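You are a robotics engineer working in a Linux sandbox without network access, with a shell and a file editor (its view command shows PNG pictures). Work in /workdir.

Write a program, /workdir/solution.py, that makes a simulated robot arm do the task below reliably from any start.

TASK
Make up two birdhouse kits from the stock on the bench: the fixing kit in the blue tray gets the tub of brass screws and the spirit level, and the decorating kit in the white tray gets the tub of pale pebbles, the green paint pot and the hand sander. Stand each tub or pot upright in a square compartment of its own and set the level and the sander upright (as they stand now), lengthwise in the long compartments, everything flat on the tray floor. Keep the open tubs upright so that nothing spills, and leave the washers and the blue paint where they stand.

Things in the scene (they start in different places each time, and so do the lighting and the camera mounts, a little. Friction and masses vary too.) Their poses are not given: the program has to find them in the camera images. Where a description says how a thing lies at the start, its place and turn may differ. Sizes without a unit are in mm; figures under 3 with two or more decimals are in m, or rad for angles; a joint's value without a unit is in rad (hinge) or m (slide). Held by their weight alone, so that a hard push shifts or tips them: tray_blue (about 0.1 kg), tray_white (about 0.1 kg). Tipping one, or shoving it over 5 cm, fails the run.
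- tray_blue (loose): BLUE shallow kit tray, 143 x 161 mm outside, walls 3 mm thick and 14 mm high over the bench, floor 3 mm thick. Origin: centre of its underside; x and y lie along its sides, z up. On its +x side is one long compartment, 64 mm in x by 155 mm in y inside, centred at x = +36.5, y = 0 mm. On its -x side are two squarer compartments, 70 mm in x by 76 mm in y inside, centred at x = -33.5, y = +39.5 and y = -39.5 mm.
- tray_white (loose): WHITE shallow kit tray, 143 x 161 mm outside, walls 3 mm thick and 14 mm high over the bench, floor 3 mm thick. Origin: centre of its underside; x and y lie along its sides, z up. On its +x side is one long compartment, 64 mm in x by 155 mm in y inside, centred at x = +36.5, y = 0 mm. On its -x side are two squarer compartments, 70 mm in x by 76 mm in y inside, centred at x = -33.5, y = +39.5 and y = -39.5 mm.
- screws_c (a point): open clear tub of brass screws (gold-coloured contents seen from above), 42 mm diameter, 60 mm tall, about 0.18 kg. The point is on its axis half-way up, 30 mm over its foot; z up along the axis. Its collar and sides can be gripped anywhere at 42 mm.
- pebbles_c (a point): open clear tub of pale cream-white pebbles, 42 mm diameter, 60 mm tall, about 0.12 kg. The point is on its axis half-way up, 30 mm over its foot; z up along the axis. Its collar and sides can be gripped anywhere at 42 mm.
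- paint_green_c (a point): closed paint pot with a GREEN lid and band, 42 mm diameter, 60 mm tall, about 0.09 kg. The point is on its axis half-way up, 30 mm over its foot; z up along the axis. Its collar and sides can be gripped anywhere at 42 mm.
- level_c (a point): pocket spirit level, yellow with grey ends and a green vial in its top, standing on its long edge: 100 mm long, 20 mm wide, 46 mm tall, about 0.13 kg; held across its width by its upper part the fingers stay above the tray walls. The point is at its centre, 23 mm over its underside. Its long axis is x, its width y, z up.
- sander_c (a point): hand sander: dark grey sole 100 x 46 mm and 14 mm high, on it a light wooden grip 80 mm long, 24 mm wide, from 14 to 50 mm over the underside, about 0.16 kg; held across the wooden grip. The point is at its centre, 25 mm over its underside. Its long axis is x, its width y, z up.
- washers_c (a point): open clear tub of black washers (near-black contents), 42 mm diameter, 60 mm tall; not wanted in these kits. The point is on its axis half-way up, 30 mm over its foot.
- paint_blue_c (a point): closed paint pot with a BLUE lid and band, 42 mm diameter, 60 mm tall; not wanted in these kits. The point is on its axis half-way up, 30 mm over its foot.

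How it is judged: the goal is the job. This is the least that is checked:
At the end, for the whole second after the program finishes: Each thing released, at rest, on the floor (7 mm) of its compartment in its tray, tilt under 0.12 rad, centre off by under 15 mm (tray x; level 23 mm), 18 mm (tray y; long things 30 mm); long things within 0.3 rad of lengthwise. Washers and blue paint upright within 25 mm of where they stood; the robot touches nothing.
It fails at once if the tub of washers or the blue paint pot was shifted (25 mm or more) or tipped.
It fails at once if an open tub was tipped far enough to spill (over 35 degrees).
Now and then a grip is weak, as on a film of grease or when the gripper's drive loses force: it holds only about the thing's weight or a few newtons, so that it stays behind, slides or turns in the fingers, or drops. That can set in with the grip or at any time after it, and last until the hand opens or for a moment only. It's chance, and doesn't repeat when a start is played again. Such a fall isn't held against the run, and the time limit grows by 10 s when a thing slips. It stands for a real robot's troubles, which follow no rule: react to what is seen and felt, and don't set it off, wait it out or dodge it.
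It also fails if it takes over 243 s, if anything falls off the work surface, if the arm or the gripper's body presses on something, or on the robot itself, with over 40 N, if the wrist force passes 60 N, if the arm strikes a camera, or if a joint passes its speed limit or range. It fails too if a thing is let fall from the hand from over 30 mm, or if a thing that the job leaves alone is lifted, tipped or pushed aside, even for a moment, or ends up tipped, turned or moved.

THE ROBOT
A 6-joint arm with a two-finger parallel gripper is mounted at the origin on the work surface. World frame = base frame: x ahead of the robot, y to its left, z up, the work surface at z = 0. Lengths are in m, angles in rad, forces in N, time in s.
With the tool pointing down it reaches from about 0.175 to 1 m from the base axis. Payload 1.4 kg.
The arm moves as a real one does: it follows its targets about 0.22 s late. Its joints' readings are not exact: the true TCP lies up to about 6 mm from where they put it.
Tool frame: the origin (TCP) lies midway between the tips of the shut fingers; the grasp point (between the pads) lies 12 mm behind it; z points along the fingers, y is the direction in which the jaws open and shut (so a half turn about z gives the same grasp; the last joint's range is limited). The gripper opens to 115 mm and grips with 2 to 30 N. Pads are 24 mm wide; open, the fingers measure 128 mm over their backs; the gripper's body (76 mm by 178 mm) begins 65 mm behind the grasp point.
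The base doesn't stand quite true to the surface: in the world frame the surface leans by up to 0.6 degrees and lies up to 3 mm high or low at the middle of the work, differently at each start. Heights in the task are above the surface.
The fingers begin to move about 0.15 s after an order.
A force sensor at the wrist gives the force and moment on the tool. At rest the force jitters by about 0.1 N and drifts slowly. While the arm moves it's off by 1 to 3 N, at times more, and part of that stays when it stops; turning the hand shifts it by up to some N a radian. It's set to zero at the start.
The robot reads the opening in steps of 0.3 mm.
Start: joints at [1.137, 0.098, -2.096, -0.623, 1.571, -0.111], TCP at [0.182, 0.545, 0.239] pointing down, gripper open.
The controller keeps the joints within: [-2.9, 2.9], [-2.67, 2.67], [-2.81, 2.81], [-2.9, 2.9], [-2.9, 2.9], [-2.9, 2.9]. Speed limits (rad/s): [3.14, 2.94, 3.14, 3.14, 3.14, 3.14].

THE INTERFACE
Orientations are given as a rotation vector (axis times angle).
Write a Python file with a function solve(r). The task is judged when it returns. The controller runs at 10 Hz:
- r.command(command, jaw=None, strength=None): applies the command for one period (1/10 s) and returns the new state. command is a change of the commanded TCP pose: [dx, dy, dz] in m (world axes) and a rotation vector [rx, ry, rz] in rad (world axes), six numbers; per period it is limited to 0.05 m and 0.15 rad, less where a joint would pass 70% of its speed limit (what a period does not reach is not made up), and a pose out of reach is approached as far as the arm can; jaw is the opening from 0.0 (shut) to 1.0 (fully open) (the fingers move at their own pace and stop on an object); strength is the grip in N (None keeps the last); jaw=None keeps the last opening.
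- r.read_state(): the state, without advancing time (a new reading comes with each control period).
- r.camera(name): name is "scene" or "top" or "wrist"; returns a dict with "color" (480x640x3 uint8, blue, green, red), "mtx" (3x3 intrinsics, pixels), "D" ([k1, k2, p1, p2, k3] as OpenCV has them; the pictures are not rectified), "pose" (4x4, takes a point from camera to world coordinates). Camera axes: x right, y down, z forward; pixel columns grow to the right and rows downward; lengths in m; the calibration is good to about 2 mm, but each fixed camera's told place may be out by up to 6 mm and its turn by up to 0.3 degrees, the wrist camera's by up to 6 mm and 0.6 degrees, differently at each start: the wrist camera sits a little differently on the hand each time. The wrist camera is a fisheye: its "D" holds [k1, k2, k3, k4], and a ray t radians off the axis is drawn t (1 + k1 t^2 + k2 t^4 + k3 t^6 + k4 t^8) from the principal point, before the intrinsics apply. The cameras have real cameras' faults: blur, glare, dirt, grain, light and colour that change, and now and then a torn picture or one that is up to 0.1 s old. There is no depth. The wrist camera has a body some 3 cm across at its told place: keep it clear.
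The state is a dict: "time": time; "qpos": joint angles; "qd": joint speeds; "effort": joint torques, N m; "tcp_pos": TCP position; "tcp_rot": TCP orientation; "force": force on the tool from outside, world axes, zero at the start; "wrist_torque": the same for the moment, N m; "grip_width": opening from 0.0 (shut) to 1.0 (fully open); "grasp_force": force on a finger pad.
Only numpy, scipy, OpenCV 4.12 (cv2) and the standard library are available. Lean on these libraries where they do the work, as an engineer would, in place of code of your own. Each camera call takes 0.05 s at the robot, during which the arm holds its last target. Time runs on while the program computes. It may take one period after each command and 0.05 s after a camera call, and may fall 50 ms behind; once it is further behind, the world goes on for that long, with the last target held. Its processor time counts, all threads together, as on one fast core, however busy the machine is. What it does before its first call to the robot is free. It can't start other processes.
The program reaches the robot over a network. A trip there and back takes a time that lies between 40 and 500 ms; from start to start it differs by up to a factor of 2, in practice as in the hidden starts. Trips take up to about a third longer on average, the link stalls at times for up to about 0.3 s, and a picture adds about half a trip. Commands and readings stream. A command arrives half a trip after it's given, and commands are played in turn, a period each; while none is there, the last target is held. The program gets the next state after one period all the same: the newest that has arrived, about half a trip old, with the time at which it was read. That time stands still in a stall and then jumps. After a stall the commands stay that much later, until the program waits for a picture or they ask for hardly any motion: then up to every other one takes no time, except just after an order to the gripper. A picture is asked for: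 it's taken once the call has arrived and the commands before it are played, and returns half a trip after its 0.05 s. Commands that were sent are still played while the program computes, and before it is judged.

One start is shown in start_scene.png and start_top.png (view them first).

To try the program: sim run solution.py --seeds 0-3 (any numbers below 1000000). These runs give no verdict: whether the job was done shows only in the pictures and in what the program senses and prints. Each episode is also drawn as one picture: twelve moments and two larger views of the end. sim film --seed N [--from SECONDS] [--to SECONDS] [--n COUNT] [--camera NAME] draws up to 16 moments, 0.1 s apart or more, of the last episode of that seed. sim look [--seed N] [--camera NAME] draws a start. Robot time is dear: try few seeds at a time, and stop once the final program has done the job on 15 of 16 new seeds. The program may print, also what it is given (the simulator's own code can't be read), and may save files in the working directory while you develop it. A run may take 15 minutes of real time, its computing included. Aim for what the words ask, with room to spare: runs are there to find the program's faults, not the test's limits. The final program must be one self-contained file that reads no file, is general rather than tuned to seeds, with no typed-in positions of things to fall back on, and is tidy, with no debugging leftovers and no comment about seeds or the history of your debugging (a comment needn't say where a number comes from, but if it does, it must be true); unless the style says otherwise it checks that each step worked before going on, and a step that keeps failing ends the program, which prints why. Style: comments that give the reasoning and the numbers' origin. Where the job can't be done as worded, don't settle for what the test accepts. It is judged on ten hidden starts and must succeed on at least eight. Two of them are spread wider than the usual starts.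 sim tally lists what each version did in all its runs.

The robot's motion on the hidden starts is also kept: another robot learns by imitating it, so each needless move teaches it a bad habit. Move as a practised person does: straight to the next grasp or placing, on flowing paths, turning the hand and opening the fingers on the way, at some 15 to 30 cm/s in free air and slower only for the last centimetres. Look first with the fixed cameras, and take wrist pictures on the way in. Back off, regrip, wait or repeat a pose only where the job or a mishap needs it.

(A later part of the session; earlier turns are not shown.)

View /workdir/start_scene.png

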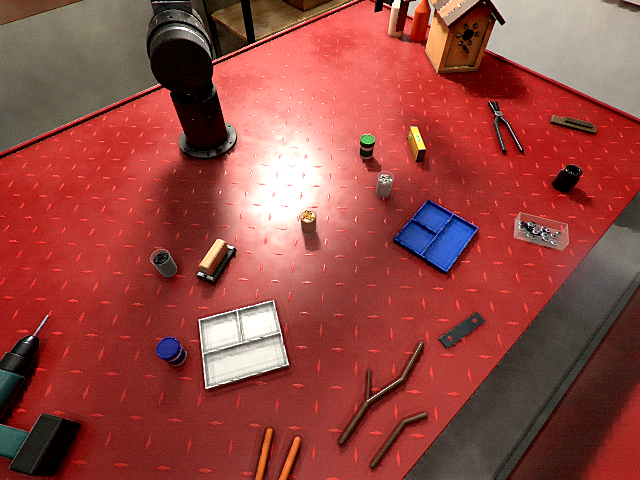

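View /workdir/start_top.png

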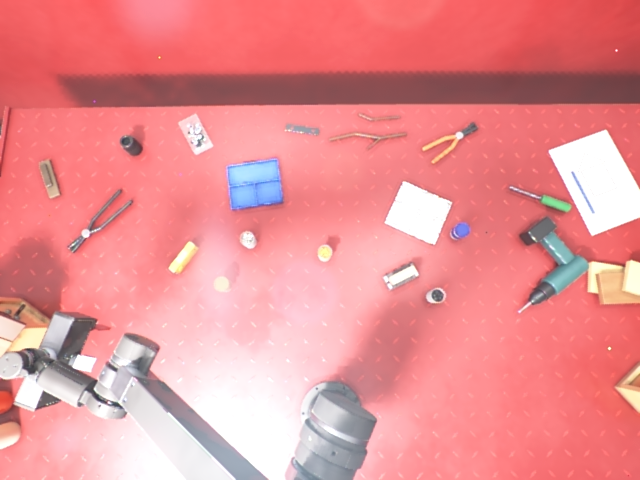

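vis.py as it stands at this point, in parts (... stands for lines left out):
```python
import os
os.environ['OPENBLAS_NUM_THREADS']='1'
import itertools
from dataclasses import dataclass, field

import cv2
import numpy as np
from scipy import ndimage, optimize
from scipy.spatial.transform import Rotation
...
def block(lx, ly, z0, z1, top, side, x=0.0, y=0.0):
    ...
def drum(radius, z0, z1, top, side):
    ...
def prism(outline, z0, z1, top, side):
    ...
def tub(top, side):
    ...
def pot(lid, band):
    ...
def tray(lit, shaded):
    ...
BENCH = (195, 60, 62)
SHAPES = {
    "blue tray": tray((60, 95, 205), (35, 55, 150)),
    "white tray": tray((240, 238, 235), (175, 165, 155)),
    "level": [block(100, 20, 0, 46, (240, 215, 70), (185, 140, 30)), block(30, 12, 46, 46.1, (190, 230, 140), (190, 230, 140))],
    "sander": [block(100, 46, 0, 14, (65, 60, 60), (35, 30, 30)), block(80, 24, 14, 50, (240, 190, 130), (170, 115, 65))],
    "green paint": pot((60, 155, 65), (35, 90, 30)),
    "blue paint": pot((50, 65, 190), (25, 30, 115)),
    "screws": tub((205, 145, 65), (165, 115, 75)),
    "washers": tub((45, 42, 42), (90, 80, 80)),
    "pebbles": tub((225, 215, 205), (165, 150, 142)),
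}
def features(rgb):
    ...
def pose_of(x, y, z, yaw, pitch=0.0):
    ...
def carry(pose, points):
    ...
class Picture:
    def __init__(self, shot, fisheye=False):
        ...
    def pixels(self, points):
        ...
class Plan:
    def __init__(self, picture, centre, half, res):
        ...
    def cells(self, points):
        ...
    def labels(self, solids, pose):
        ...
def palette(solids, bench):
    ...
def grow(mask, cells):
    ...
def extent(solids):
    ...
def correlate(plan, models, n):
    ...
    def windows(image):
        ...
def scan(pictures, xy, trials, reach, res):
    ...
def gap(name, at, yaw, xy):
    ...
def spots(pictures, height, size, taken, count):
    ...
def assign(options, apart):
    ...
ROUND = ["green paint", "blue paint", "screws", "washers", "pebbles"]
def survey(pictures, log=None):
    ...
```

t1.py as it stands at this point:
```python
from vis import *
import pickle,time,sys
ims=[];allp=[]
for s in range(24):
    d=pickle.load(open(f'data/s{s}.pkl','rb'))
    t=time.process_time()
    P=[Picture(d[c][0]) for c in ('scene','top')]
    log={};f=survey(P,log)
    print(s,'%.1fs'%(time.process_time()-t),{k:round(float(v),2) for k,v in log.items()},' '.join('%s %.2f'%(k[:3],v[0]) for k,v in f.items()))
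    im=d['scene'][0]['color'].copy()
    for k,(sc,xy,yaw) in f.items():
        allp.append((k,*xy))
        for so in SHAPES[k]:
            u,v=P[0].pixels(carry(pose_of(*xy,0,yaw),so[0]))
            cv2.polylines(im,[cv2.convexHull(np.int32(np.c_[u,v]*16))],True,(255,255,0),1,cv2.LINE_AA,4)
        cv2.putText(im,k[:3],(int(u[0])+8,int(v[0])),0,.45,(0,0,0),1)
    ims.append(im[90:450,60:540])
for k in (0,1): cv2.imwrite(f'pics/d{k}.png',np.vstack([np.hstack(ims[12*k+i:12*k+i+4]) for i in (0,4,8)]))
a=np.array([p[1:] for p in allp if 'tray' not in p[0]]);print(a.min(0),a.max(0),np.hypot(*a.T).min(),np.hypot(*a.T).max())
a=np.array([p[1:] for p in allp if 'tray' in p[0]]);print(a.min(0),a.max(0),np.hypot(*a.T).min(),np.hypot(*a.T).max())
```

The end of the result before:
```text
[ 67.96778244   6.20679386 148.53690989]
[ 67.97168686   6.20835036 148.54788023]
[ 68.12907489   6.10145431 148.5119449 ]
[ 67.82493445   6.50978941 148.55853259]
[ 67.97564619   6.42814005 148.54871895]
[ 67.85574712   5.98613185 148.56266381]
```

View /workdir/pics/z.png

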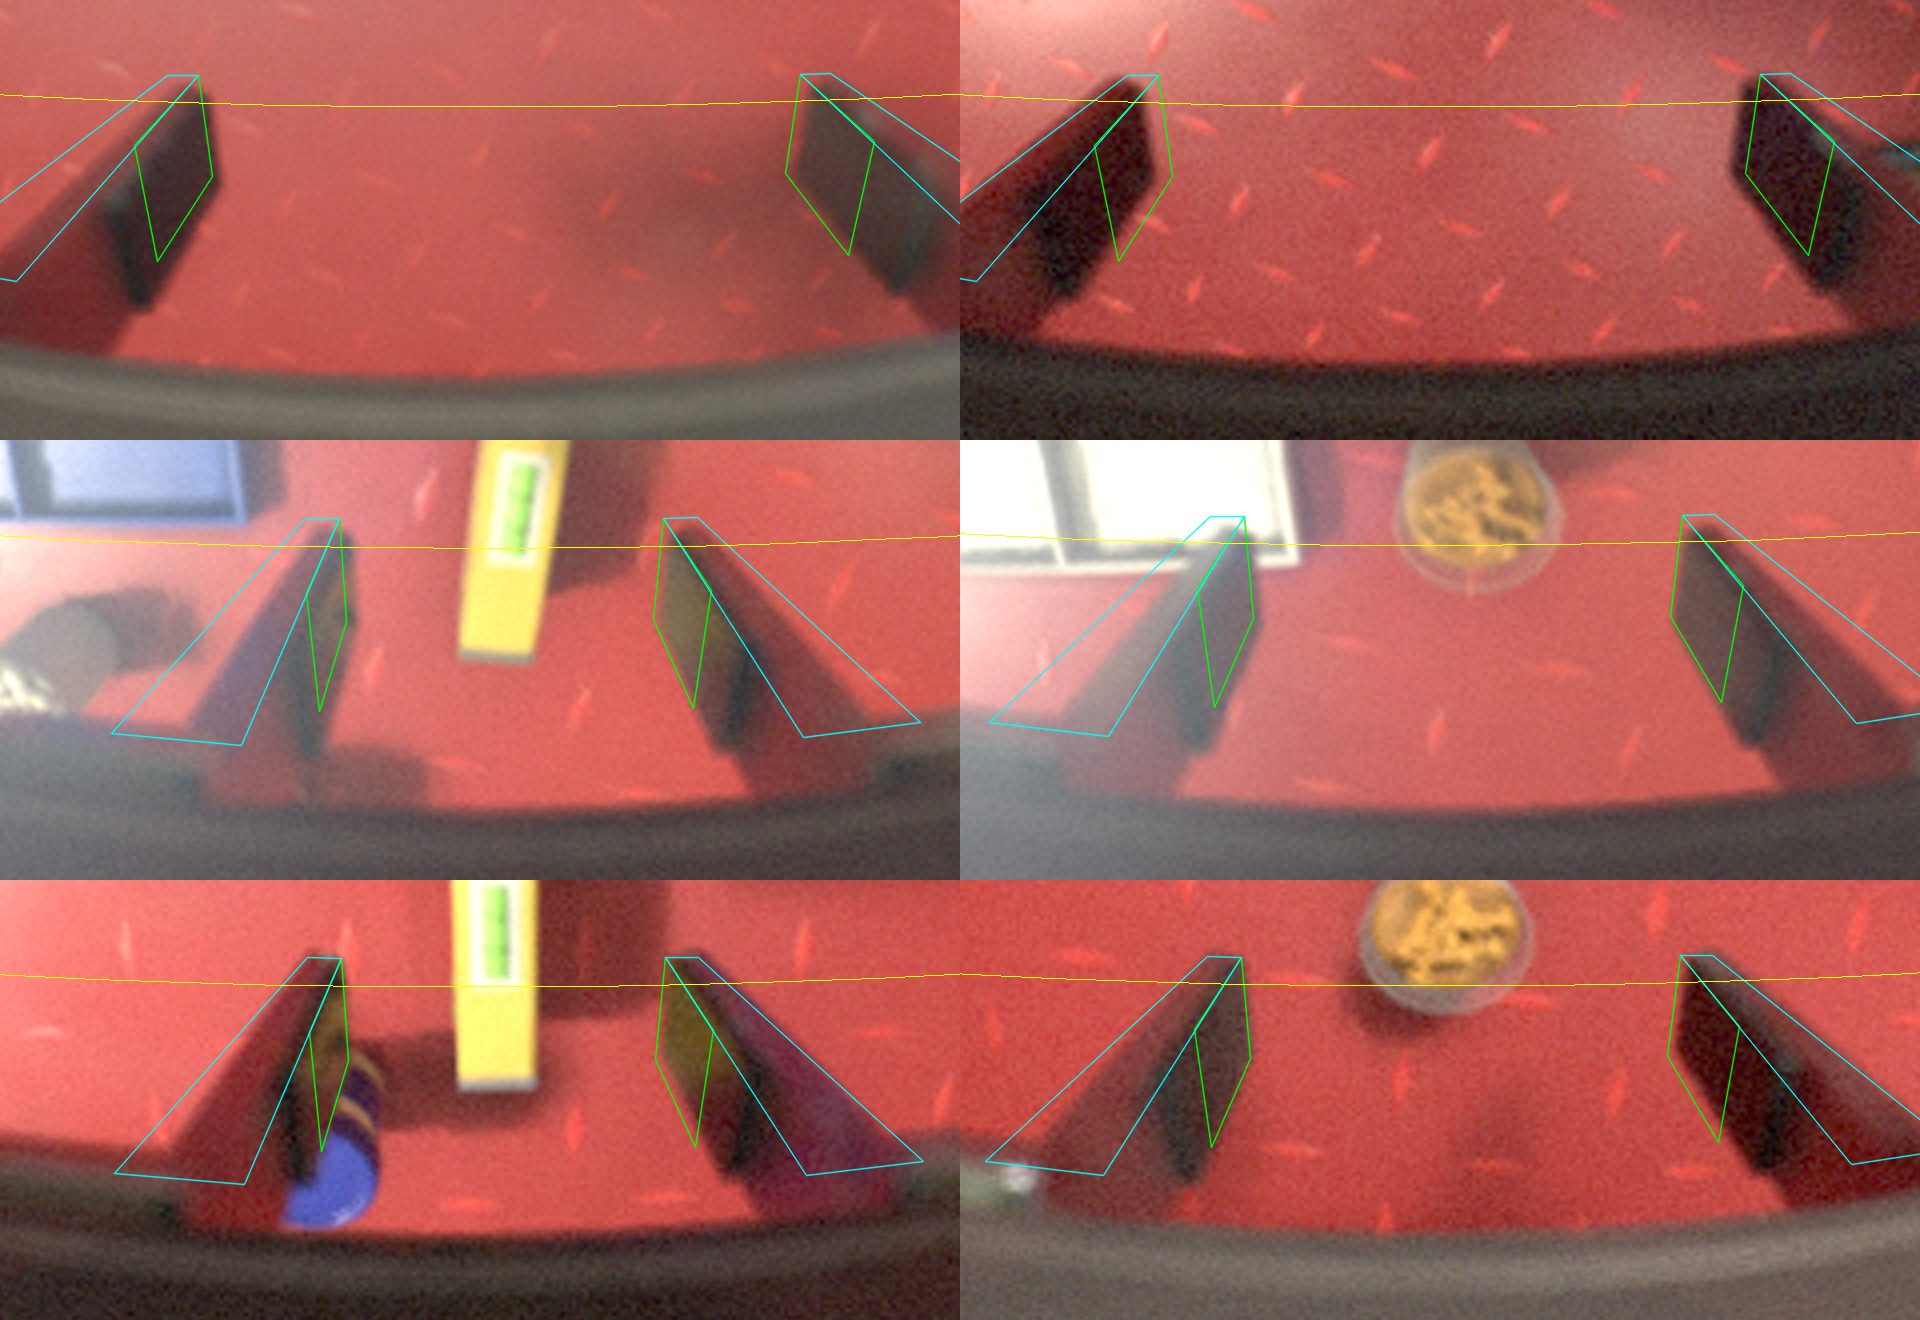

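```bash
cd /workdir; cat > part1.py <<'E'
"""Make up two birdhouse kits: find the stock, then pick and place it piece by piece.

The two fixed cameras say what stands where, to about a centimetre.  One wrist picture on
the way in to each grasp, and one on the way in to each compartment, refine that relative
to the hand, so that the errors of the cameras' mounts and of the joint readings drop out.
All recognition compares the pictures with drawings of simple solid models.

Units are m, rad, N and s; only the models are written in mm, as the task gives them.
"""
import itertools
import os
from dataclasses import dataclass

# The time of all threads is charged, and these small arrays gain nothing from more than one.
os.environ["OPENBLAS_NUM_THREADS"] = "1"

import cv2
import numpy as np
from numpy.lib.stride_tricks import sliding_window_view
from scipy import ndimage, optimize
from scipy.spatial.transform import Rotation

cv2.setNumThreads(1)


class GiveUp(Exception):
    """A step that keeps failing, or a state that the arm cannot put right."""


# ---------------------------------------------------------------------------- geometry

def pose_of(x, y, z=0.0, yaw=0.0, pitch=0.0):
    """4x4 pose: pitched about y, then turned about the vertical."""
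    c, s, cp, sp = np.cos(yaw), np.sin(yaw), np.cos(pitch), np.sin(pitch)
    return np.array([[c * cp, -s, c * sp, x], [s * cp, c, s * sp, y],
                     [-sp, 0, cp, z], [0, 0, 0, 1]])


def moved(pose, points):
    return np.asarray(points) @ pose[:3, :3].T + pose[:3, 3]


def yaw_of(pose):
    """Heading of a pose, read from its y axis, which a pitch leaves level."""
    return np.arctan2(-pose[0, 1], pose[1, 1])


def nearest(angle, to, period=np.pi):
    """Of the angles that equal `angle` up to whole periods, the one closest to `to`."""
    return to + (angle - to + period / 2) % period - period / 2


# ------------------------------------------------------------------------------ models

class Model:
    """Upright prisms, kept as convex faces in the order that paints a view from above."""

    def __init__(self, *prisms):
        faces = []
        for outline, z0, z1, top, side in prisms:
            foot, head = (np.c_[outline, np.full(len(outline), z)] / 1000 for z in (z0, z1))
            faces += [(z1, 0, np.vstack([foot, head]), side), (z1, 1, head, top)]
        faces.sort(key=lambda face: face[:2])
        looks = list(dict.fromkeys((face[3], face[1]) for face in faces))
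        self.colours = np.array([colour for colour, _ in looks], float)
        self.faces_up = np.array([up for _, up in looks], bool)
        self.points = np.vstack([face[2] for face in faces])
        ends = np.cumsum([len(face[2]) for face in faces])
        self.faces = [(slice(end - len(face[2]), end), 1 + looks.index((face[3], face[1])))
                      for face, end in zip(faces, ends)]
        self.half = np.abs(self.points[:, :2]).max(0)
        self.height = self.points[:, 2].max()


def box(length, width, x=0.0, y=0.0):
    return np.array([[1, 1], [-1, 1], [-1, -1], [1, -1]]) * [length / 2, width / 2] + [x, y]


def disc(radius):
    turn = np.linspace(0, 2 * np.pi, 20, endpoint=False)
    return radius * np.c_[np.cos(turn), np.sin(turn)]


def tub(contents, side):
    """Only the filled part of a clear tub shows well; the collar is a faint ring."""
    return Model((disc(19.5), 0, 48, side, side), (disc(17.5), 48, 49, contents, side))


def pot(lid, band):
    pale = (170, 160, 150)
    return Model((disc(19.5), 0, 10, pale, pale), (disc(19.5), 10, 36, band, band),
                 (disc(19.5), 36, 48, pale, pale), (disc(21), 48, 60, lid, band))


def tray(lit, shaded):
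    walls = [box(3, 161, x) for x in (-70, 3, 70)] + [box(143, 3, 0, y) for y in (-79, 79)]
    walls.append(box(70, 3, -33.5))
    return Model((box(143, 161), 0, 3, lit, shaded), *[(w, 3, 14, lit, shaded) for w in walls])


# Sizes are the task's; colours (red, green, blue) and the inner details of tubs, pots and
# vial are judged by eye from the cameras' pictures.
BENCH_GREEN = 60
MODELS = {
    "blue tray": tray((60, 95, 205), (35, 55, 150)),
    "white tray": tray((240, 238, 235), (175, 165, 155)),
    "level": Model((box(100, 20), 0, 46, (240, 215, 70), (185, 140, 30)),
                   (box(30, 12), 46, 46.1, (190, 230, 140), (190, 230, 140))),
    "sander": Model((box(100, 46), 0, 14, (65, 60, 60), (35, 30, 30)),
                    (box(80, 24), 14, 50, (240, 190, 130), (170, 115, 65))),
    "green paint": pot((60, 155, 65), (35, 90, 30)),
    "blue paint": pot((50, 65, 190), (25, 30, 115)),
    "screws": tub((205, 145, 65), (165, 115, 75)),
    "washers": tub((45, 42, 42), (90, 80, 80)),
    "pebbles": tub((225, 215, 205), (165, 150, 142)),
}
TRAYS = ("blue tray", "white tray")
LONG = ("level", "sander")
ROUND = ("green paint", "blue paint", "screws", "washers", "pebbles")


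def fingers(opening):
    """The two fingers in the hand's frame (origin at the TCP, z up), `opening` apart."""
    dark = (45, 30, 30)
    return Model(*[(box(24, thick, 0, side * (opening * 500 + thick / 2)), z0, z1, dark, dark)
                   for side in (1, -1)
                   for z0, z1, thick in ((0, 15, 5.5), (15, 30, 6.5), (30, 48, 8), (48, 80, 10))])


# What the gripper's body hides from the wrist camera, as a plate at the fingers' root.
PALM = Model((box(200, 400, -88), 76, 77, (0, 0, 0), (0, 0, 0)))


def gap(name, pose, xy):
    """Level distance from the points `xy` to the outline of a thing (0 inside it)."""
    if name in ROUND:
        return np.maximum(np.linalg.norm(xy - pose[:2, 3], axis=-1) - 0.021, 0)
    local = (xy - pose[:2, 3]) @ pose_of(0, 0, 0, yaw_of(pose))[:2, :2]
    return np.linalg.norm(np.maximum(np.abs(local) - MODELS[name].half, 0), axis=-1)


# ------------------------------------------------------------------------------ vision

def features(rgb):
    """Redness, yellowness and log brightness.

    The two hues tell things from the red bench and hardly change in a shadow, so they
    weigh more than brightness.  The 60 keeps the grain of dark pixels from reading as hue.
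    """
    r, g, b = np.moveaxis(np.asarray(rgb, np.float32), -1, 0)
    total = r + g + b + 60
    return np.stack([(r - g) / total, 1.3 * (g - b) / total, 0.13 * np.log(total)], -1)


def grown(mask, cells):
    return cv2.distanceTransform(np.uint8(mask == 0), cv2.DIST_L2, 3) <= cells


class Picture:
    """A camera's picture with its calibration."""

    def __init__(self, shot, fisheye=False):
        self.rgb = cv2.cvtColor(cv2.GaussianBlur(shot["color"], (0, 0), 0.7), cv2.COLOR_BGR2RGB)
        self.mtx, self.dist = np.array(shot["mtx"], float), np.array(shot["D"], float)
        self.pose, self.fisheye = np.array(shot["pose"], float), fisheye

    def pixels(self, grid):
        """Pixel (column, row) of each of an array of world points."""
        local = ((grid - self.pose[:3, 3]) @ self.pose[:3, :3]).reshape(-1, 1, 3)
        local[..., 2] = np.maximum(local[..., 2], 1e-3)
        project = cv2.fisheye.projectPoints if self.fisheye else cv2.projectPoints
        found = project(local, np.zeros(3), np.zeros(3), self.mtx, self.dist)[0]
        return np.float32(found.reshape(*grid.shape[:-1], 2))


class Plan:
    """A square of a picture, redrawn on a level plane through `centre`.

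    This is the view of a distortion-free camera looking straight down from the same
    place, so a model's faces stay convex polygons and shifting a thing shifts its image.
    `cover` lists (model, pose) of whatever stands in the way; those cells are ignored.
    """

    def __init__(self, picture, centre, half, cell, cover=()):
        self.eye, self.centre, self.cell = picture.pose[:3, 3], np.array(centre, float), cell
        self.mid = int(np.ceil(half / cell))
        steps = np.arange(-self.mid, self.mid + 1) * cell
        east, north = np.meshgrid(steps, steps)
        self.grid = self.centre + np.dstack([east, north, 0 * east])
        # The lens map is smooth: project a coarse net of points and interpolate.
        net = np.linspace(0, 2 * self.mid, 2 * self.mid // 4 + 2)
        coarse = self.centre + np.dstack([*np.meshgrid(*[(net - self.mid) * cell] * 2),
                                          np.zeros((len(net),) * 2)])
        where = np.float32(np.dstack([east, north]) / cell + self.mid) / np.float32(net[1])
        pixels = cv2.remap(picture.pixels(coarse), where, None, cv2.INTER_LINEAR,
                           borderMode=cv2.BORDER_REPLICATE)
        self.rgb = cv2.remap(picture.rgb, pixels, None, cv2.INTER_LINEAR,
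                             borderMode=cv2.BORDER_REPLICATE)
        self.feat = features(self.rgb)
        self.seen = np.ones(east.shape, bool)
        for model, pose in cover:
            self.seen &= ~grown(self.draw(model, pose), 0.003 / cell)

    def draw(self, model, pose):
        """Label image of a model: 0 is the bench, k is the model's k-th colour."""
        ray = moved(pose, model.points) - self.eye
        scale = (self.centre[2] - self.eye[2]) / np.minimum(ray[:, 2:], -1e-3)
        cells = (self.eye[:2] + ray[:, :2] * scale - self.centre[:2]) / self.cell + self.mid
        cells = np.int32(np.round(cells * 16))
        canvas = np.zeros(self.seen.shape, np.uint8)
        for corners, label in model.faces:
            cv2.fillConvexPoly(canvas, cv2.convexHull(cells[corners]), label, shift=4)
        return canvas

    def bench(self):
        """Colour of the bench here: the median of the square's rim."""
        rim = self.seen.copy()
        rim[3:-3, 3:-3] = False
        return np.median(self.rgb[rim if rim.any() else ~rim], 0)


def palette(model, bench):
    """Expected features of each label.  Glare that pales the bench pales tops most."""
    glare = np.clip((bench[1] - BENCH_GREEN) / (255 - BENCH_GREEN), 0, 1)
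    paling = glare * np.where(model.faces_up, 0.6, 0.25)[:, None]
    return features([bench, *(model.colours + (255 - model.colours) * paling)])


def likeness(plan, trials, n):
    """Score [trial, dy, dx] of each (model, pose), shifted by up to n cells each way.

    The score is the normalised correlation over the thing and 10 mm of bench around it,
    which forgives exposure, less a charge for the wrong mean colour, which tells
    things of one shape apart.  A clear match scores about 0.8, bare bench under 0.2.
    """
    bench = plan.bench()
    areas, cores, drawings = [], [], []
    for model, pose in trials:
        labels = plan.draw(model, pose)[n:-n, n:-n]
        areas.append(grown(labels, 0.010 / plan.cell).ravel())
        cores.append(labels.ravel() > 0)
        drawings.append(cv2.GaussianBlur(palette(model, bench)[labels], (0, 0), 0.7).reshape(-1, 3))
    area, core, drawing = np.float32(areas), np.float32(cores), np.array(drawings)

    def shifts(image):
        return sliding_window_view(image, labels.shape).reshape((2 * n + 1) ** 2, -1).T

    seen = shifts(np.float32(plan.seen))
    count, core_count = area @ seen + 1e-3, core @ seen + 1e-3
    spread = area @ shifts((plan.feat ** 2).sum(-1) * plan.seen)
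    drawn_spread = (area * (drawing ** 2).sum(-1)) @ seen
    agreement = miscolour = 0
    for channel in range(3):
        image, drawn = shifts(plan.feat[..., channel] * plan.seen), drawing[..., channel]
        image_sum, drawn_sum = area @ image, (area * drawn) @ seen
        spread -= image_sum ** 2 / count
        drawn_spread -= drawn_sum ** 2 / count
        agreement += (area * drawn) @ image - image_sum * drawn_sum / count
        miscolour += ((core @ image - (core * drawn) @ seen) / core_count) ** 2
    # The floor under the picture's spread keeps the bench's faint tread from matching.
    norm = (np.maximum(spread, 0) + count * 0.035 ** 2) * np.maximum(drawn_spread, 1e-3)
    score = agreement / np.sqrt(norm) - 0.7 * np.sqrt(miscolour)
    score[core_count < 0.3 * core.sum(1, keepdims=True)] = 0
    return score.reshape(-1, 2 * n + 1, 2 * n + 1)


def scan(pictures, place, trials, reach, cell, cover=()):
    """Try each (name, yaw) within `reach` of `place`; returns {name: (score, best pose)}."""
    models = [MODELS[name] for name, _ in trials]
    height = max(model.height for model in models)
    half = max(np.hypot(*model.half) for model in models) + 0.3 * height + 0.008 + reach
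    n = round(reach / cell)
    posed = [(model, pose_of(*place, yaw)) for model, (_, yaw) in zip(models, trials)]
    total = 0
    for picture in pictures:
        plan = Plan(picture, np.add(place, [0, 0, height / 2]), half, cell, cover)
        score = likeness(plan, posed, n)
        # Cameras disagree by some mm, so each may take its best from the next cell.
        total += (score + 3 * ndimage.maximum_filter(score, (1, 3, 3))) / 4 / len(pictures)
    best = {}
    for (name, yaw), score in zip(trials, total):
        _, top, _, at = cv2.minMaxLoc(score)
        if name not in best or top > best[name][0]:
            best[name] = top, pose_of(*(place[:2] + (np.array(at) - n) * cell), place[2], yaw)
    return best


def misfit_in(plan, model, poses):
    """A function that rates poses near `poses` by how well their outlines fit the picture.

    In each 16 mm patch every face may take its own mean colour; what is left unexplained
    is the misfit.  So shadows and glare need no model, and the logarithm keeps one patch
    of clutter from outweighing the rest.
    """
    near = grown(sum(plan.draw(model, pose) > 0 for pose in poses), 0.008 / plan.cell) & plan.seen
    rows, columns = np.nonzero(near)
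    side = round(0.016 / plan.cell)
    patch = np.unique(rows // side * 1000 + columns // side, return_inverse=True)[1]
    feat = np.float64(plan.feat[near]).T.copy()
    kinds = len(model.colours) + 1
    size = np.bincount(patch)
    energy = np.bincount(patch, (feat ** 2).sum(0))
    bins = len(size) * kinds

    def misfit(pose):
        group = patch * kinds + plan.draw(model, pose)[near]
        sums = sum(np.bincount(group, channel, bins) ** 2 for channel in feat)
        explained = (sums / np.maximum(np.bincount(group, None, bins), 1)).reshape(-1, kinds)
        left = (energy - explained.sum(1)) / size
        return size @ np.log(left + 0.02 ** 2) / side ** 2

    return misfit


def polish(plan, model, base, steps, starts=((0, 0, 0, 0, 0),)):
    """Fit a pose near `base`; returns the change (x, y, z, yaw, pitch) in its own frame.

    `steps` is the doubt about each of the five, 0 for those to keep; it sets the first
    moves of the search and a weak pull back.  The search begins at the best of `starts`.
    """
    steps = np.array(steps, float)
    free = steps > 0
    misfit = misfit_in(plan, model, [base @ pose_of(*start) for start in starts])
    start = np.array(min(starts, key=lambda s: misfit(base @ pose_of(*s))), float)

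    def change(x):
        full = start.copy()
        full[free] += x * steps[free]
        return full

    def cost(x):
        return misfit(base @ pose_of(*change(x))) + 0.02 * x @ x

    x = np.zeros(free.sum())
    for stride in (1.0, -0.4):
        simplex = np.vstack([x, x + stride * np.eye(len(x))])
        x = optimize.minimize(cost, x, method="Nelder-Mead", options=dict(
            initial_simplex=simplex, xatol=0.08, fatol=np.inf, maxfev=70)).x
    return change(x)


def close_up(picture, model, pose, cell, cover=()):
    """A plan that holds a model at `pose` with room to spare."""
    half = np.hypot(*model.half) + 0.25 * model.height + 0.02
    return Plan(picture, moved(pose, [0, 0, model.height / 2]), half, cell, cover)
E
cat > t4.py <<'E'
from part1 import *
import pickle,time,sys
np.set_printoptions(precision=1,suppress=True,linewidth=160)
def tool(s):
    T=np.eye(4);T[:3,:3]=Rotation.from_rotvec(s['tcp_rot']).as_matrix()@np.diag([1,-1,-1]);T[:3,3]=s['tcp_pos'];return T
def show(plan,items):
    im=cv2.resize(np.clip(plan.rgb[...,::-1]*1.4,0,255).astype('uint8'),None,fx=3,fy=3,interpolation=cv2.INTER_CUBIC)
    im[cv2.resize(np.uint8(~plan.seen),None,fx=3,fy=3,interpolation=0)>0]//=2
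    for m,p in items:
        l=cv2.resize(plan.draw(m,p),None,fx=3,fy=3,interpolation=0)
        e=(l!=np.roll(l,1,0))|(l!=np.roll(l,1,1)); im[e]=(255,255,0)
    return cv2.resize(im,(380,380),interpolation=cv2.INTER_AREA)
rows=[]
for seed in (2,3):
    L=pickle.load(open(f'data/run{seed}.pkl','rb'));f=[e for e in L if e[0]=='note' and e[1]=='survey'][0][2]
    W={k:pose_of(*v[1],0,v[2]) for k,v in f.items()}; ims=[];offs=[]
    for i,e in enumerate(L):
        if e[0]=='cam' and e[1]=='wrist' and L[i-1][1]!='end':
            n=L[i-1];pic=Picture(e[2],True);T=tool(e[3]);w=e[3]['grip_width']*.115;F=fingers(w)
            t=time.process_time()
            if n[1]=='pick':
                plan=Plan(pic,moved(T,[-.005,0,0.01]),w/2+.035,.0008,[(PALM,T)])
                g=np.arange(-6,7,2)/1e3
                d=polish(plan,F,T,[.002,.002,.002,0,0],[(a,b,0,0,0) for a in g for b in g]); offs.append(d[:3])
                print('  fingers',d[:3]*1e3,'%.2f'%(time.process_time()-t)); ims.append(show(plan,[(F,T@pose_of(*d))]))
            pic.pose[:3,3]-=T[:3,:3]@np.median(offs,0)
            cover=[(F,T),(PALM,T)]
            name=n[2];M=MODELS[name];t=time.process_time()
            if n[1]=='pick':
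                y=yaw_of(W[name])
                sc,P=scan([pic],W[name][:3,3],[(name,y+a) for a in (np.arange(-.24,.25,.06) if name in LONG else [0])],.02,.002,cover)[name]
                plan=close_up(pic,M,P,.001,cover)
                d=polish(plan,M,P,[.002,.002,.003,.03*(name in LONG),0]);P=P@pose_of(*d);W[name]=P
                print(name,'%.2f'%sc,d*1e3,P[:3,3]*1e3,'%.2f'%(time.process_time()-t));ims.append(show(plan,[(M,P)]))
            else:
                H=T@pose_of(0,0,-.027); plan=close_up(pic,M,H,.001,cover)
                d=polish(plan,M,H,[.003,.002,.004,0,.06]);H=H@pose_of(*d)
                print('   held',d*1e3,'%.2f'%(time.process_time()-t));ims.append(show(plan,[(M,H)]))
                tr=n[3];TM=MODELS[tr];y=yaw_of(W[tr]);t=time.process_time()
                cover+=[(M,H)]+[(MODELS[k],p) for k,p in W.items() if k not in (tr,name)]
                sc,P=scan([pic],W[tr][:3,3]*[1,1,0],[(tr,y+a) for a in np.arange(-.15,.16,.05)],.018,.003,cover)[tr]
                plan=close_up(pic,TM,P,.0012,cover)
                d=polish(plan,TM,P,[.002,.002,.003,.02,0]);P=P@pose_of(*d);W[tr]=P;W[name]=pose_of(*H[:2,3],.003,yaw_of(H))
                print('   ',tr,'%.2f'%sc,d*1e3,P[:3,3]*1e3,'%.3f'%yaw_of(P),'%.2f'%(time.process_time()-t));ims.append(show(plan,[(TM,P)]))
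    cv2.imwrite(f'pics/f{seed}.png',np.vstack([np.hstack(ims[k::4]) for k in range(4)]))
E
python3 t4.py
```

View /workdir/pics/f2.png

```text
  fingers [-3.  -1.6 -0.2] 0.10
sander 0.69 [ -3.7   0.5 -11.2 -16.4   0. ] [ 401.3 -152.5  -11.2] 0.48
   held [-0.6  1.1 -1.2  0.  12.9] 0.05
    white tray 0.71 [ 0.9 -0.7  0.4 -7.6  0. ] [ 547.5 -221.     0.4] -0.531 0.18
  fingers [-2.9 -1.6  0.6] 0.10
level 0.76 [ 1.4 -0.9 -1.1 11.9  0. ] [502.4  94.6  -1.1] 0.19
   held [ 1.1  0.5 -0.8  0.  10.6] 0.04
    blue tray 0.57 [ -2.   -0.1  -5.7 -15.4   0. ] [627.2 209.9  -5.7] -0.489 0.18
  fingers [-3.5 -1.  -0.4] 0.12
screws 0.71 [-0.2  0.3 -2.1  0.   0. ] [ 440.8 -314.7   -2.1] 0.07
   held [ -0.6   0.1  -3.1   0.  108.4] 0.05
    blue tray 0.63 [-1.2 -1.3 -1.7 10.2  0. ] [628.5 212.3  -1.7] -0.479 0.17
  fingers [-2.4 -1.7  1.3] 0.10
pebbles 0.77 [-0.1  1.3 -2.4  0.   0. ] [513.9 267.3  -2.4] 0.06
   held [-0.3  0.4 -2.6  0.  60. ] 0.04
    white tray 0.73 [ 1.3 -1.9 -5.5 -9.4  0. ] [ 544.7 -220.4   -5.5] -0.541 0.20
  fingers [-2.9 -1.8  1.5] 0.11
green paint 0.76 [ 1.2  1.2 -2.6  0.   0. ] [421.2 248.2  -2.6] 0.08
   held [-0.6  0.3 -3.4  0.  62.5] 0.06
    white tray 0.66 [ 0.5 -0.1  2.1  0.2  0. ] [ 545.  -217.7    2.1] -0.540 0.16
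  fingers [ 0.8 -1.1 -0.5] 0.10
sander 0.80 [-0.7 -0.7 -2.2 -3.1  0. ] [ 475.3 -481.7   -2.2] 0.30
   held [  0.7  -1.2   6.8   0.  -35.5] 0.05
    white tray 0.83 [-1.2 -0.8 -0.9 -6.2  0. ] [621.6 184.8  -0.9] -0.405 0.20
  fingers [ 1.4 -1.   1.9] 0.11
level 0.75 [ 2.4  0.   0.2 22.3  0. ] [440.3 -80.4   0.2] 0.19
   held [-5.   0.8  1.1  0.  34.4] 0.06
    blue tray 0.71 [-4.1 -1.3 -7.5 27.7  0. ] [ 529.  -235.6   -7.5] 0.102 0.21
  fingers [ 1.5 -1.   2.6] 0.11
screws 0.75 [ 0.7  1.3 -3.8  0.   0. ] [303.7 379.3  -3.8] 0.06
   held [-1.7  0.8 -3.5  0.  75.3] 0.04
    blue tray 0.67 [ 2.4 -2.5 -8.1 -4.6  0. ] [ 528.6 -234.8   -8.1] 0.098 0.20
  fingers [ 2.  -0.3  4.5] 0.14
pebbles 0.84 [ 1.7 -0.5 -1.9  0.   0. ] [ 400.7 -276.5   -1.9] 0.06
   held [ 0.4  0.2 -0.6  0.  43.9] 0.04
    white tray 0.76 [ 1.1 -1.3 -4.6 -2.9  0. ] [622.1 183.1  -4.6] -0.408 0.20
  fingers [ 2.3 -0.2  4.2] 0.12
green paint 0.76 [-0.5 -1.2 -1.   0.   0. ] [460.5 127.8  -1. ] 0.08
   held [   9.     0.    -0.6    0.  -134.7] 0.06
    white tray 0.69 [-1.3  1.4  1.1 -0.8  0. ] [621.4 184.9   1.1] -0.409 0.17
```

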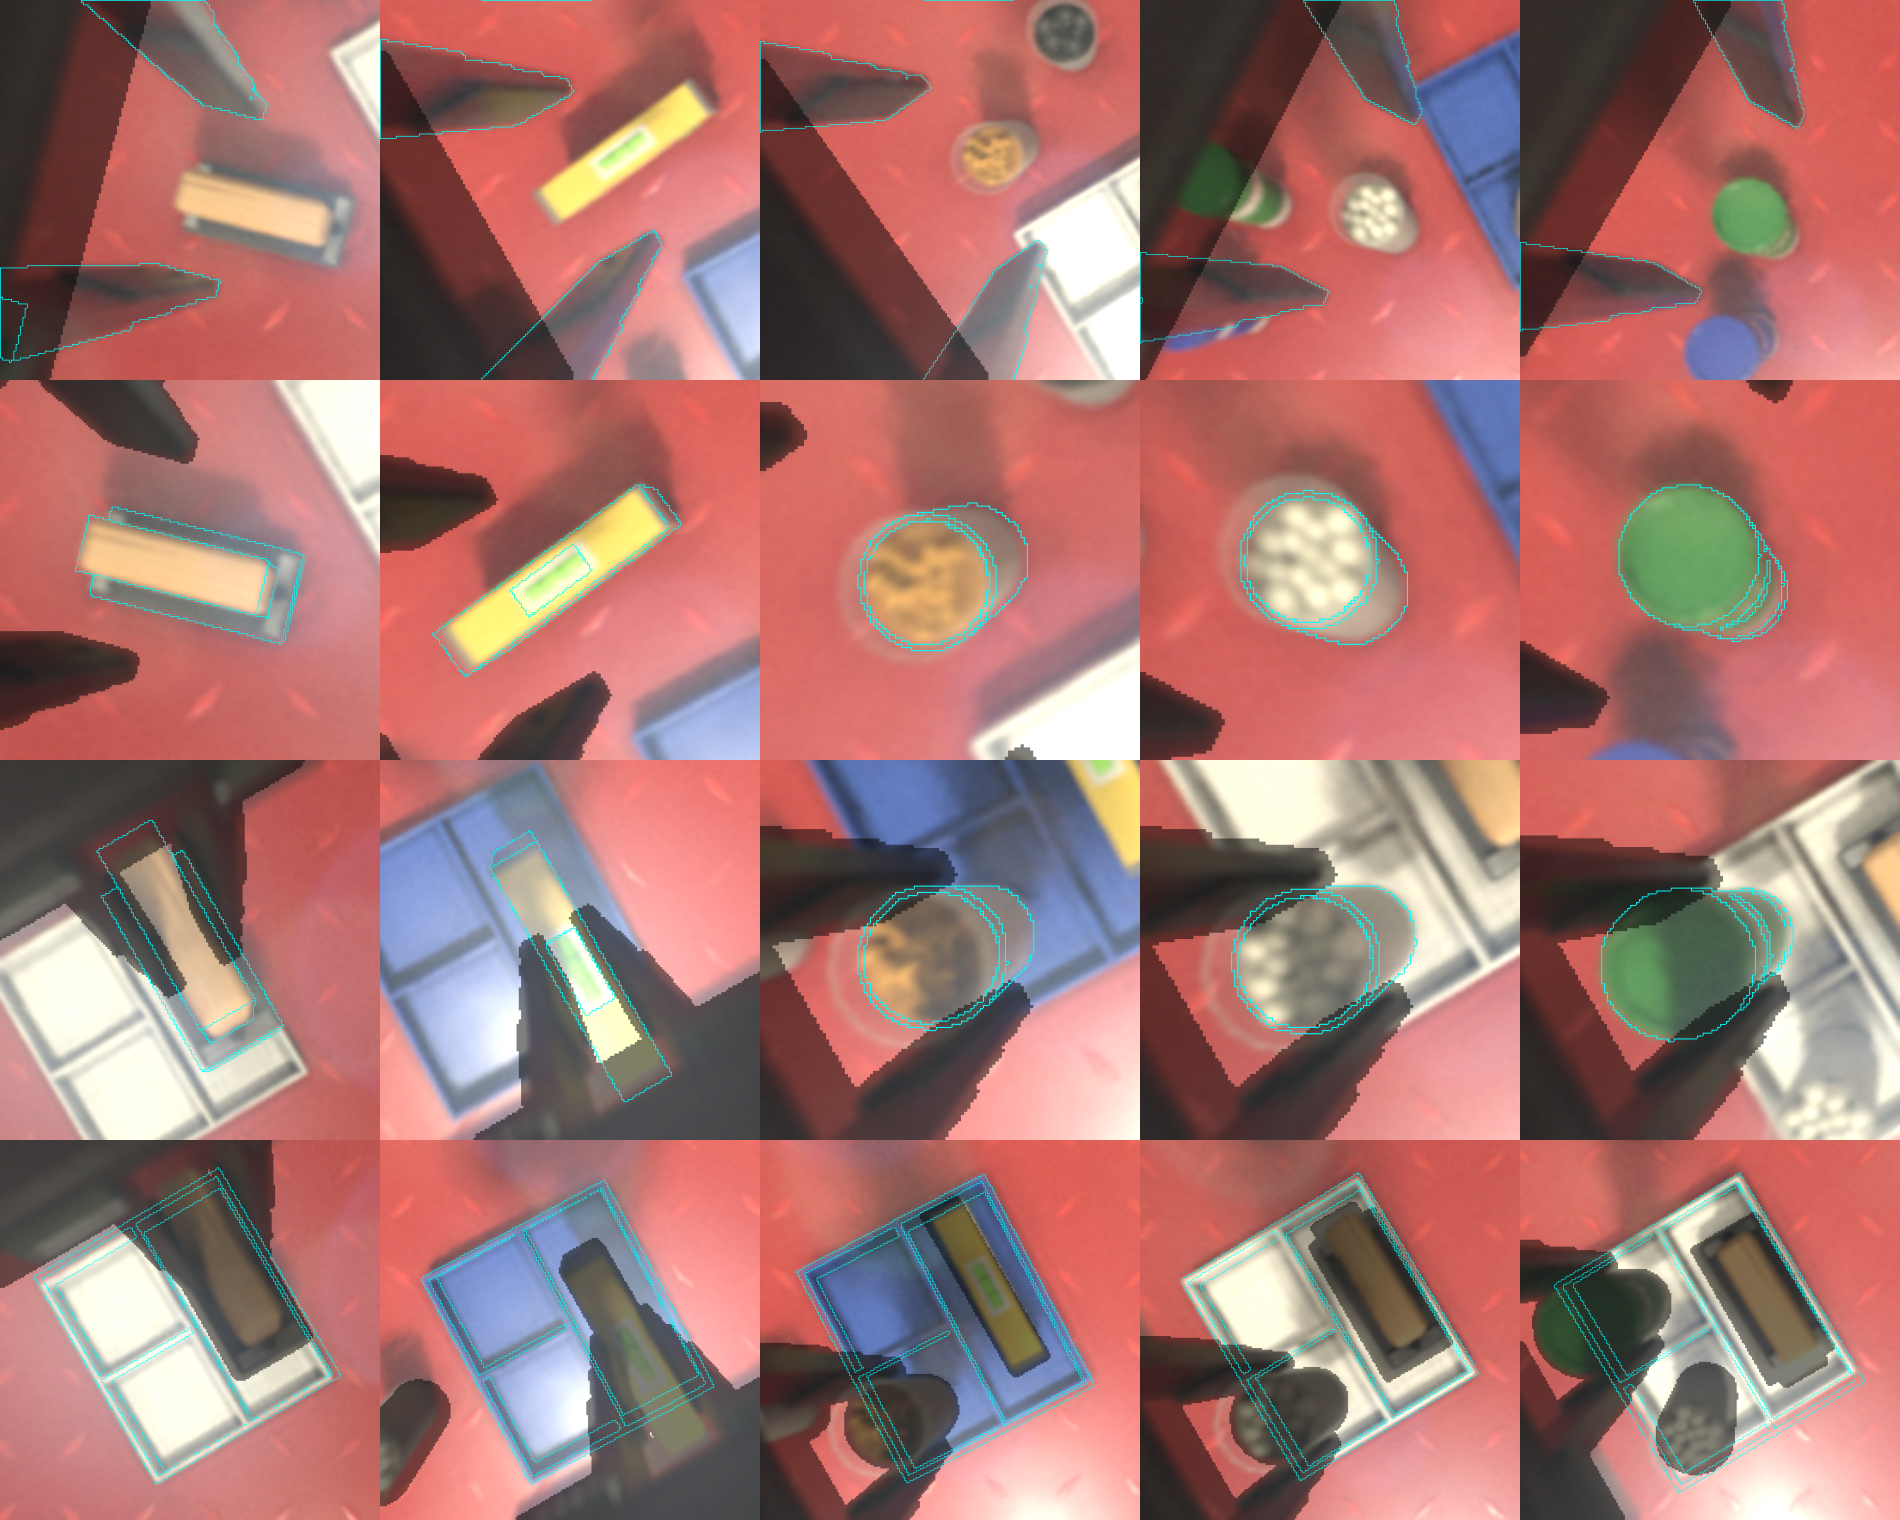

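```bash
cd /workdir; python3 - <<'E'
s=open('part1.py').read()
s=s.replace('''    "level": Model((box(100, 20), 0, 46, (240, 215, 70), (185, 140, 30)),
                   (box(30, 12), 46, 46.1, (190, 230, 140), (190, 230, 140))),''','''    "level": Model((box(100, 20), 0, 45.9, (140, 130, 125), (165, 130, 50)),
                   (box(94, 20), 45.9, 46, (240, 215, 70), (165, 130, 50)),
                   (box(32, 14), 46, 46.1, (190, 230, 140), (165, 130, 50))),''')
s=s.replace('''    def bench(self):
        """Colour of the bench here: the median of the square's rim."""
        rim = self.seen.copy()
        rim[3:-3, 3:-3] = False
        return np.median(self.rgb[rim if rim.any() else ~rim], 0)


def palette(model, bench):
    """Expected features of each label.  Glare that pales the bench pales tops most."""
    glare = np.clip((bench[1] - BENCH_GREEN) / (255 - BENCH_GREEN), 0, 1)
''','''    def backdrop(self, ground):
        """Colour behind a thing and the glare on it (0 to 1).

        `ground` is the (model, pose) of the tray it stands in, or None for the bench.
        """
        if ground:
            sample = self.draw(*ground) > 0
        else:
            sample = np.ones_like(self.seen)
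            sample[self.mid // 2:-self.mid // 2, self.mid // 2:-self.mid // 2] = False
        sample &= self.seen
        colour = np.median(self.rgb[sample if sample.any() else ~sample], 0)
        glare = np.clip((colour[1] - BENCH_GREEN) / (255 - BENCH_GREEN), 0, 1)
        return colour, 0.0 if ground else glare


def palette(model, backdrop, glare):
    """Expected features of each label.  Glare pales tops more than sides."""
''').replace("return features([bench, *","return features([backdrop, *")
s=s.replace("def likeness(plan, trials, n):","def likeness(plan, trials, n, ground):").replace("    bench = plan.bench()\n","    backdrop = plan.backdrop(ground)\n")
s=s.replace("        drawings.append(cv2.GaussianBlur(palette(model, bench)[labels], (0, 0), 0.7).reshape(-1, 3))","        painted = palette(model, *backdrop)[labels]\n        drawings.append(cv2.GaussianBlur(painted, (0, 0), 0.7).reshape(-1, 3))")
s=s.replace("reach, cell, cover=()):","reach, cell, cover=(), ground=None):").replace("likeness(plan, posed, n)","likeness(plan, posed, n, ground)")
s+='''

def odd_spots(pictures, height, size, known, count):
    """The `count` places that look least like bench, for blobs of about `size`."""
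    cell = 0.006
    oddness = 0
    for picture in pictures:
        plan = Plan(picture, [0.4, 0, height], 0.7, cell)
        bench = features(cv2.medianBlur(plan.rgb, int(4 * size / cell) * 2 + 1))
        unlike = np.linalg.norm(cv2.GaussianBlur(plan.feat - bench, (0, 0), 1), axis=-1)
        # The root favours what both cameras see over what one sees strongly, such as glare.
        oddness += np.sqrt(cv2.GaussianBlur(unlike, (0, 0), size / cell))
    xy = plan.grid[..., :2]
    reach = np.linalg.norm(xy, axis=-1)
    # The work lies ahead of the robot, between its foot and the clutter at the bench's edges.
    peak = (reach > 0.22) & (reach < 0.8) & (xy[..., 0] > 0.1) & (np.abs(xy[..., 1]) < 0.6)
    peak &= oddness == ndimage.maximum_filter(oddness, 7)
    for name, pose in known.items():
        peak &= gap(name, pose, xy) > 0.012
    return [np.append(spot, 0) for spot in xy[peak][np.argsort(-oddness[peak])[:count]]]


def assign(sightings, apart):
    """Give every name a place of its own, with the best total score (a beam search)."""
    beam = [(0, {})]
    for name in sightings[0]:
        options = sorted((seen[name] for seen in sightings), key=lambda option: -option[0])[:6]
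        beam = [(total + score, {**chosen, name: (score, pose)})
                for total, chosen in beam for score, pose in options
                if all(np.linalg.norm(pose[:2, 3] - other[:2, 3]) > apart
                       for _, other in chosen.values())]
        beam = sorted(beam, key=lambda entry: -entry[0])[:30]
    if not beam:
        raise GiveUp("the fixed cameras show fewer things than the job names")
    return beam[0][1]


def settle_pose(pictures, name, pose):
    """Refine a tray or a long thing in each fixed camera, and take the mean."""
    model = MODELS[name]
    plans = [close_up(picture, model, pose, 0.002) for picture in pictures]
    changes = [polish(plan, model, pose, [0.004, 0.004, 0, 0.06, 0]) for plan in plans]
    if name in TRAYS:
        # A tray's outline is the same after a half turn; only its dividers tell its ends apart.
        turned = 0
        for plan, change in zip(plans, changes):
            both = [pose @ pose_of(*change) @ pose_of(0, 0, 0, turn) for turn in (0, np.pi)]
            misfit = misfit_in(plan, model, both)
            turned += misfit(both[0]) - misfit(both[1])
        note('flip', name, turned, np.array(changes))
        if turned > 0:
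            return pose @ pose_of(*np.mean(changes, 0)) @ pose_of(0, 0, 0, np.pi)
    return pose @ pose_of(*np.mean(changes, 0))


def survey(pictures):
    """Find both trays and all seven things; returns {name: (score, pose)}."""
    trials = [(name, yaw) for name in TRAYS for yaw in np.radians(range(-90, 90, 10))]
    found = assign([scan(pictures, spot, trials, 0.04, 0.007)
                    for spot in odd_spots(pictures, 0.01, 0.04, {}, 6)], 0.13)
    trays = {name: pose for name, (_, pose) in found.items()}
    trials = [(name, yaw) for name in LONG for yaw in np.radians(range(0, 180, 15))]
    found |= assign([scan(pictures, spot, trials, 0.03, 0.005)
                     | scan(pictures, spot, [(name, 0) for name in ROUND], 0.018, 0.003)
                     for spot in odd_spots(pictures, 0.035, 0.015, trays, 18)], 0.052)
    return {name: (score, pose if name in ROUND else settle_pose(pictures, name, pose))
            for name, (score, pose) in found.items()}
'''
open('part1.py','w').write(s)
E
cat > t5.py <<'E'
import part1
from part1 import *
import pickle,time,vis
np.set_printoptions(precision=0,suppress=True,linewidth=160)
N=[];part1.note=lambda *a:N.append(a)
for s in range(24):
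    d=pickle.load(open(f'data/s{s}.pkl','rb'));N.clear()
    t=time.process_time();f=survey([Picture(d[c][0]) for c in ('scene','top')]);t=time.process_time()-t
    g=vis.survey([vis.Picture(d[c][0]) for c in ('scene','top')],{})
    names=list(f)[2:]
    mg=min(gap(b,f[b][1],moved(f[a][1],[[x*(a in LONG),0,0] for x in np.linspace(-.04,.04,9)])[:,:2]).min()-{'level':.01,'sander':.023}.get(a,.021) for a in names for b in f if a!=b)
    print(s,'%.1fs'%t,'maxdiff %.0f'%max(1e3*np.hypot(*(f[k][1][:2,3]-g[k][1])) for k in f),'min %.2f'%min(v[0] for v in f.values()),'gap %.0f'%(mg*1e3),[round(n[2],1) for n in N],[round(float(yaw_of(f[k][1])),2) for k in TRAYS],[(n[3][0]-n[3][1])[[0,1,3]]*1e3 for n in N])
E
python3 t5.py | sed 's/np.float64//g;s/array//g'
```

```text
0 2.7s maxdiff 6 min 0.47 gap 27 [(-19.4), (-3.1)] [-0.58, 0.28] [([-13.,  -2.,  -3.]), ([-9.,  3.,  0.])]
1 2.8s maxdiff 6 min 0.56 gap 36 [(-8.4), (-6.1)] [0.53, -0.11] [([  3., -11.,  17.]), ([ 8., -8.,  7.])]
2 2.2s maxdiff 3 min 0.64 gap 32 [(-22.2), (0.0)] [-0.49, 2.62] [([-7.,  0., 14.]), ([  5.,   0., -12.])]
3 2.5s maxdiff 3 min 0.71 gap 29 [(-14.4), (-8.9)] [0.12, -0.41] [([  1.,   6., -32.]), ([-2.,  2., 13.])]
4 2.8s maxdiff 4 min 0.47 gap 21 [(-17.7), (-4.0)] [-0.51, -0.38] [([-4.,  1.,  0.]), ([-2.,  3., -1.])]
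5 2.3s maxdiff 5 min 0.42 gap 30 [(-8.6), (-8.6)] [-0.27, -0.54] [([ 4.,  1., 27.]), ([ 4.,  0., 13.])]
6 2.6s maxdiff 3 min 0.62 gap 41 [(-8.8), (-3.3)] [-0.15, -0.19] [([ 0.,  5., 15.]), ([  2.,   3., -13.])]
7 2.7s maxdiff 5 min 0.70 gap 43 [(-9.2), (-3.7)] [-0.34, 0.38] [([-2.,  3.,  1.]), ([ 0.,  6., -0.])]
8 2.6s maxdiff 4 min 0.66 gap 34 [(-7.7), (-4.4)] [0.34, -0.15] [([ 4., -3.,  6.]), ([6., 4., 3.])]
9 2.7s maxdiff 6 min 0.39 gap 41 [(-11.3), (-5.5)] [0.34, 0.5] [([-8.,  2., -3.]), ([-8.,  5., -5.])]
10 2.6s maxdiff 5 min 0.65 gap 46 [(-19.1), (-2.2)] [-0.42, 0.4] [([ -1.,   7., -27.]), ([5., 2., 9.])]
11 2.6s maxdiff 4 min 0.32 gap 46 [(-14.7), (-5.1)] [-0.56, -0.45] [([ 4., -5., -8.]), ([ 5.,  0., 15.])]
12 2.7s maxdiff 4 min 0.63 gap 32 [(-6.5), (-1.2)] [-0.38, -0.47] [([  1.,  -3., -21.]), ([ 2., -2., 23.])]
13 2.7s maxdiff 3 min 0.63 gap 38 [(-14.0), (-10.3)] [-0.3, -0.58] [([-6., -2., 32.]), ([ -4.,  -6., -14.])]
14 2.8s maxdiff 4 min 0.58 gap 37 [(-7.0), (-1.9)] [0.43, 0.28] [([-2., -0., -3.]), ([ -2.,  -0., -19.])]
15 2.6s maxdiff 2 min 0.59 gap 39 [(-5.0), (-2.9)] [-0.54, -0.18] [([  4.,  -3., -16.]), ([ 3., -4., -4.])]
16 2.7s maxdiff 3 min 0.60 gap 48 [(-7.7), (-1.1)] [-0.17, 0.41] [([  1.,   6., -17.]), ([ 7.,  5., 12.])]
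17 2.9s maxdiff 4 min 0.60 gap 31 [(-16.2), (-4.3)] [-0.15, 0.14] [([ 6., -0., 12.]), ([  8.,  -6., -10.])]
18 2.5s maxdiff 4 min 0.48 gap 48 [(-8.6), (-6.5)] [-0.5, 0.1] [([1., 1., 4.]), ([2., 1., 1.])]
19 2.8s maxdiff 4 min 0.68 gap 33 [(-16.4), (-1.6)] [-0.52, 0.03] [([-4., -6.,  8.]), ([-11.,   2.,   4.])]
20 2.7s maxdiff 7 min 0.48 gap 46 [(-15.2), (-3.3)] [0.02, 0.58] [([-4.,  1.,  4.]), ([ 1.,  0., 13.])]
21 2.4s maxdiff 4 min 0.56 gap 43 [(-4.3), (-2.0)] [-0.51, -0.47] [([-6., -5., 21.]), ([-6., -6.,  6.])]
22 2.7s maxdiff 4 min 0.68 gap 44 [(-8.5), (-5.4)] [0.18, 0.39] [([-1.,  5.,  6.]), ([-2.,  3., 15.])]
23 2.8s maxdiff 2 min 0.70 gap 43 [(-22.3), (-4.2)] [-0.47, -0.34] [([-7.,  2., 14.]), ([-6.,  5.,  5.])]
```

```bash
cd /workdir; python3 - <<'E'
s=open('part1.py').read()
a=s.index('def settle_pose');b=s.index('def survey')
s=s[:a]+'''def divider_contrast(picture, pose):
    """How strongly a line shows where a tray at `pose` has its short divider."""
    along, across = np.meshgrid(np.linspace(-0.058, -0.014, 20), np.linspace(-0.016, 0.016, 21))
    pixels = picture.pixels(moved(pose, np.dstack([along, across, np.full_like(along, 0.008)])))
    strip = cv2.remap(picture.rgb, pixels, None, cv2.INTER_LINEAR).mean(-1)
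    profile = np.log(np.median(strip, 1) + 20)
    return np.ptp(profile - ndimage.uniform_filter1d(profile, 11))


def settle_pose(pictures, name, pose):
    """Refine a tray or a long thing in each fixed camera, and take the mean."""
    model = MODELS[name]
    changes = [polish(close_up(picture, model, pose, 0.002), model, pose, [0.004, 0.004, 0, 0.06, 0])
               for picture in pictures]
    mean = pose @ pose_of(*np.mean(changes, 0))
    if name not in TRAYS:
        return mean
    # A tray's outline is the same after a half turn; the short divider tells its ends apart.
    ends = pose_of(0, 0), pose_of(0, 0, 0, np.pi)
    contrast = [sum(divider_contrast(picture, pose @ pose_of(*change) @ end)
                    for picture, change in zip(pictures, changes)) for end in ends]
    note('flip', name, np.round(contrast,2))
    return mean @ ends[np.argmax(contrast)]


'''+s[b:]
open('part1.py','w').write(s)
E
cat > t5.py <<'E'
import part1
from part1 import *
import pickle,time,vis
N=[];part1.note=lambda *a:N.append(a)
for s in range(24):
    d=pickle.load(open(f'data/s{s}.pkl','rb'));N.clear()
    f=survey([Picture(d[c][0]) for c in ('scene','top')])
    print(s,*[n[2] for n in N],[round(float(yaw_of(f[k][1])),2) for k in TRAYS])
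E
python3 t5.py
```

```text
0 [0.7  0.01] [0.44 0.  ] [-0.58, 0.28]
1 [0.8  0.01] [0.46 0.  ] [0.53, -0.11]
2 [1.04 0.03] [0.55 0.01] [-0.49, -0.53]
3 [0.8  0.02] [0.58 0.  ] [0.12, -0.41]
4 [0.41 0.01] [0.12 0.  ] [-0.51, -0.38]
5 [0.84 0.03] [0.33 0.  ] [-0.27, -0.54]
6 [0.71 0.04] [0.18 0.  ] [-0.15, -0.19]
7 [0.7  0.02] [0.29 0.  ] [-0.34, 0.38]
8 [0.52 0.01] [0.27 0.  ] [0.34, -0.15]
9 [0.9  0.03] [0.59 0.  ] [0.34, 0.5]
10 [0.75 0.01] [0.47 0.  ] [-0.42, 0.4]
11 [0.37 0.01] [0.31 0.  ] [-0.56, -0.45]
12 [0.62 0.01] [0.2 0. ] [-0.38, -0.47]
13 [0.74 0.03] [0.32 0.  ] [-0.3, -0.58]
14 [0.52 0.03] [0.18 0.  ] [0.43, 0.28]
15 [0.26 0.02] [0.16 0.  ] [-0.54, -0.18]
16 [0.41 0.03] [0.26 0.  ] [-0.17, 0.41]
17 [0.97 0.01] [0.36 0.  ] [-0.15, 0.14]
18 [0.19 0.02] [0.45 0.01] [-0.5, 0.1]
19 [0.68 0.02] [0.09 0.  ] [-0.52, 0.03]
20 [0.38 0.01] [0.47 0.01] [0.02, 0.58]
21 [0.28 0.02] [0.27 0.  ] [-0.51, -0.47]
22 [0.91 0.01] [0.32 0.  ] [0.18, 0.39]
23 [0.63 0.01] [0.14 0.  ] [-0.47, -0.34]
```

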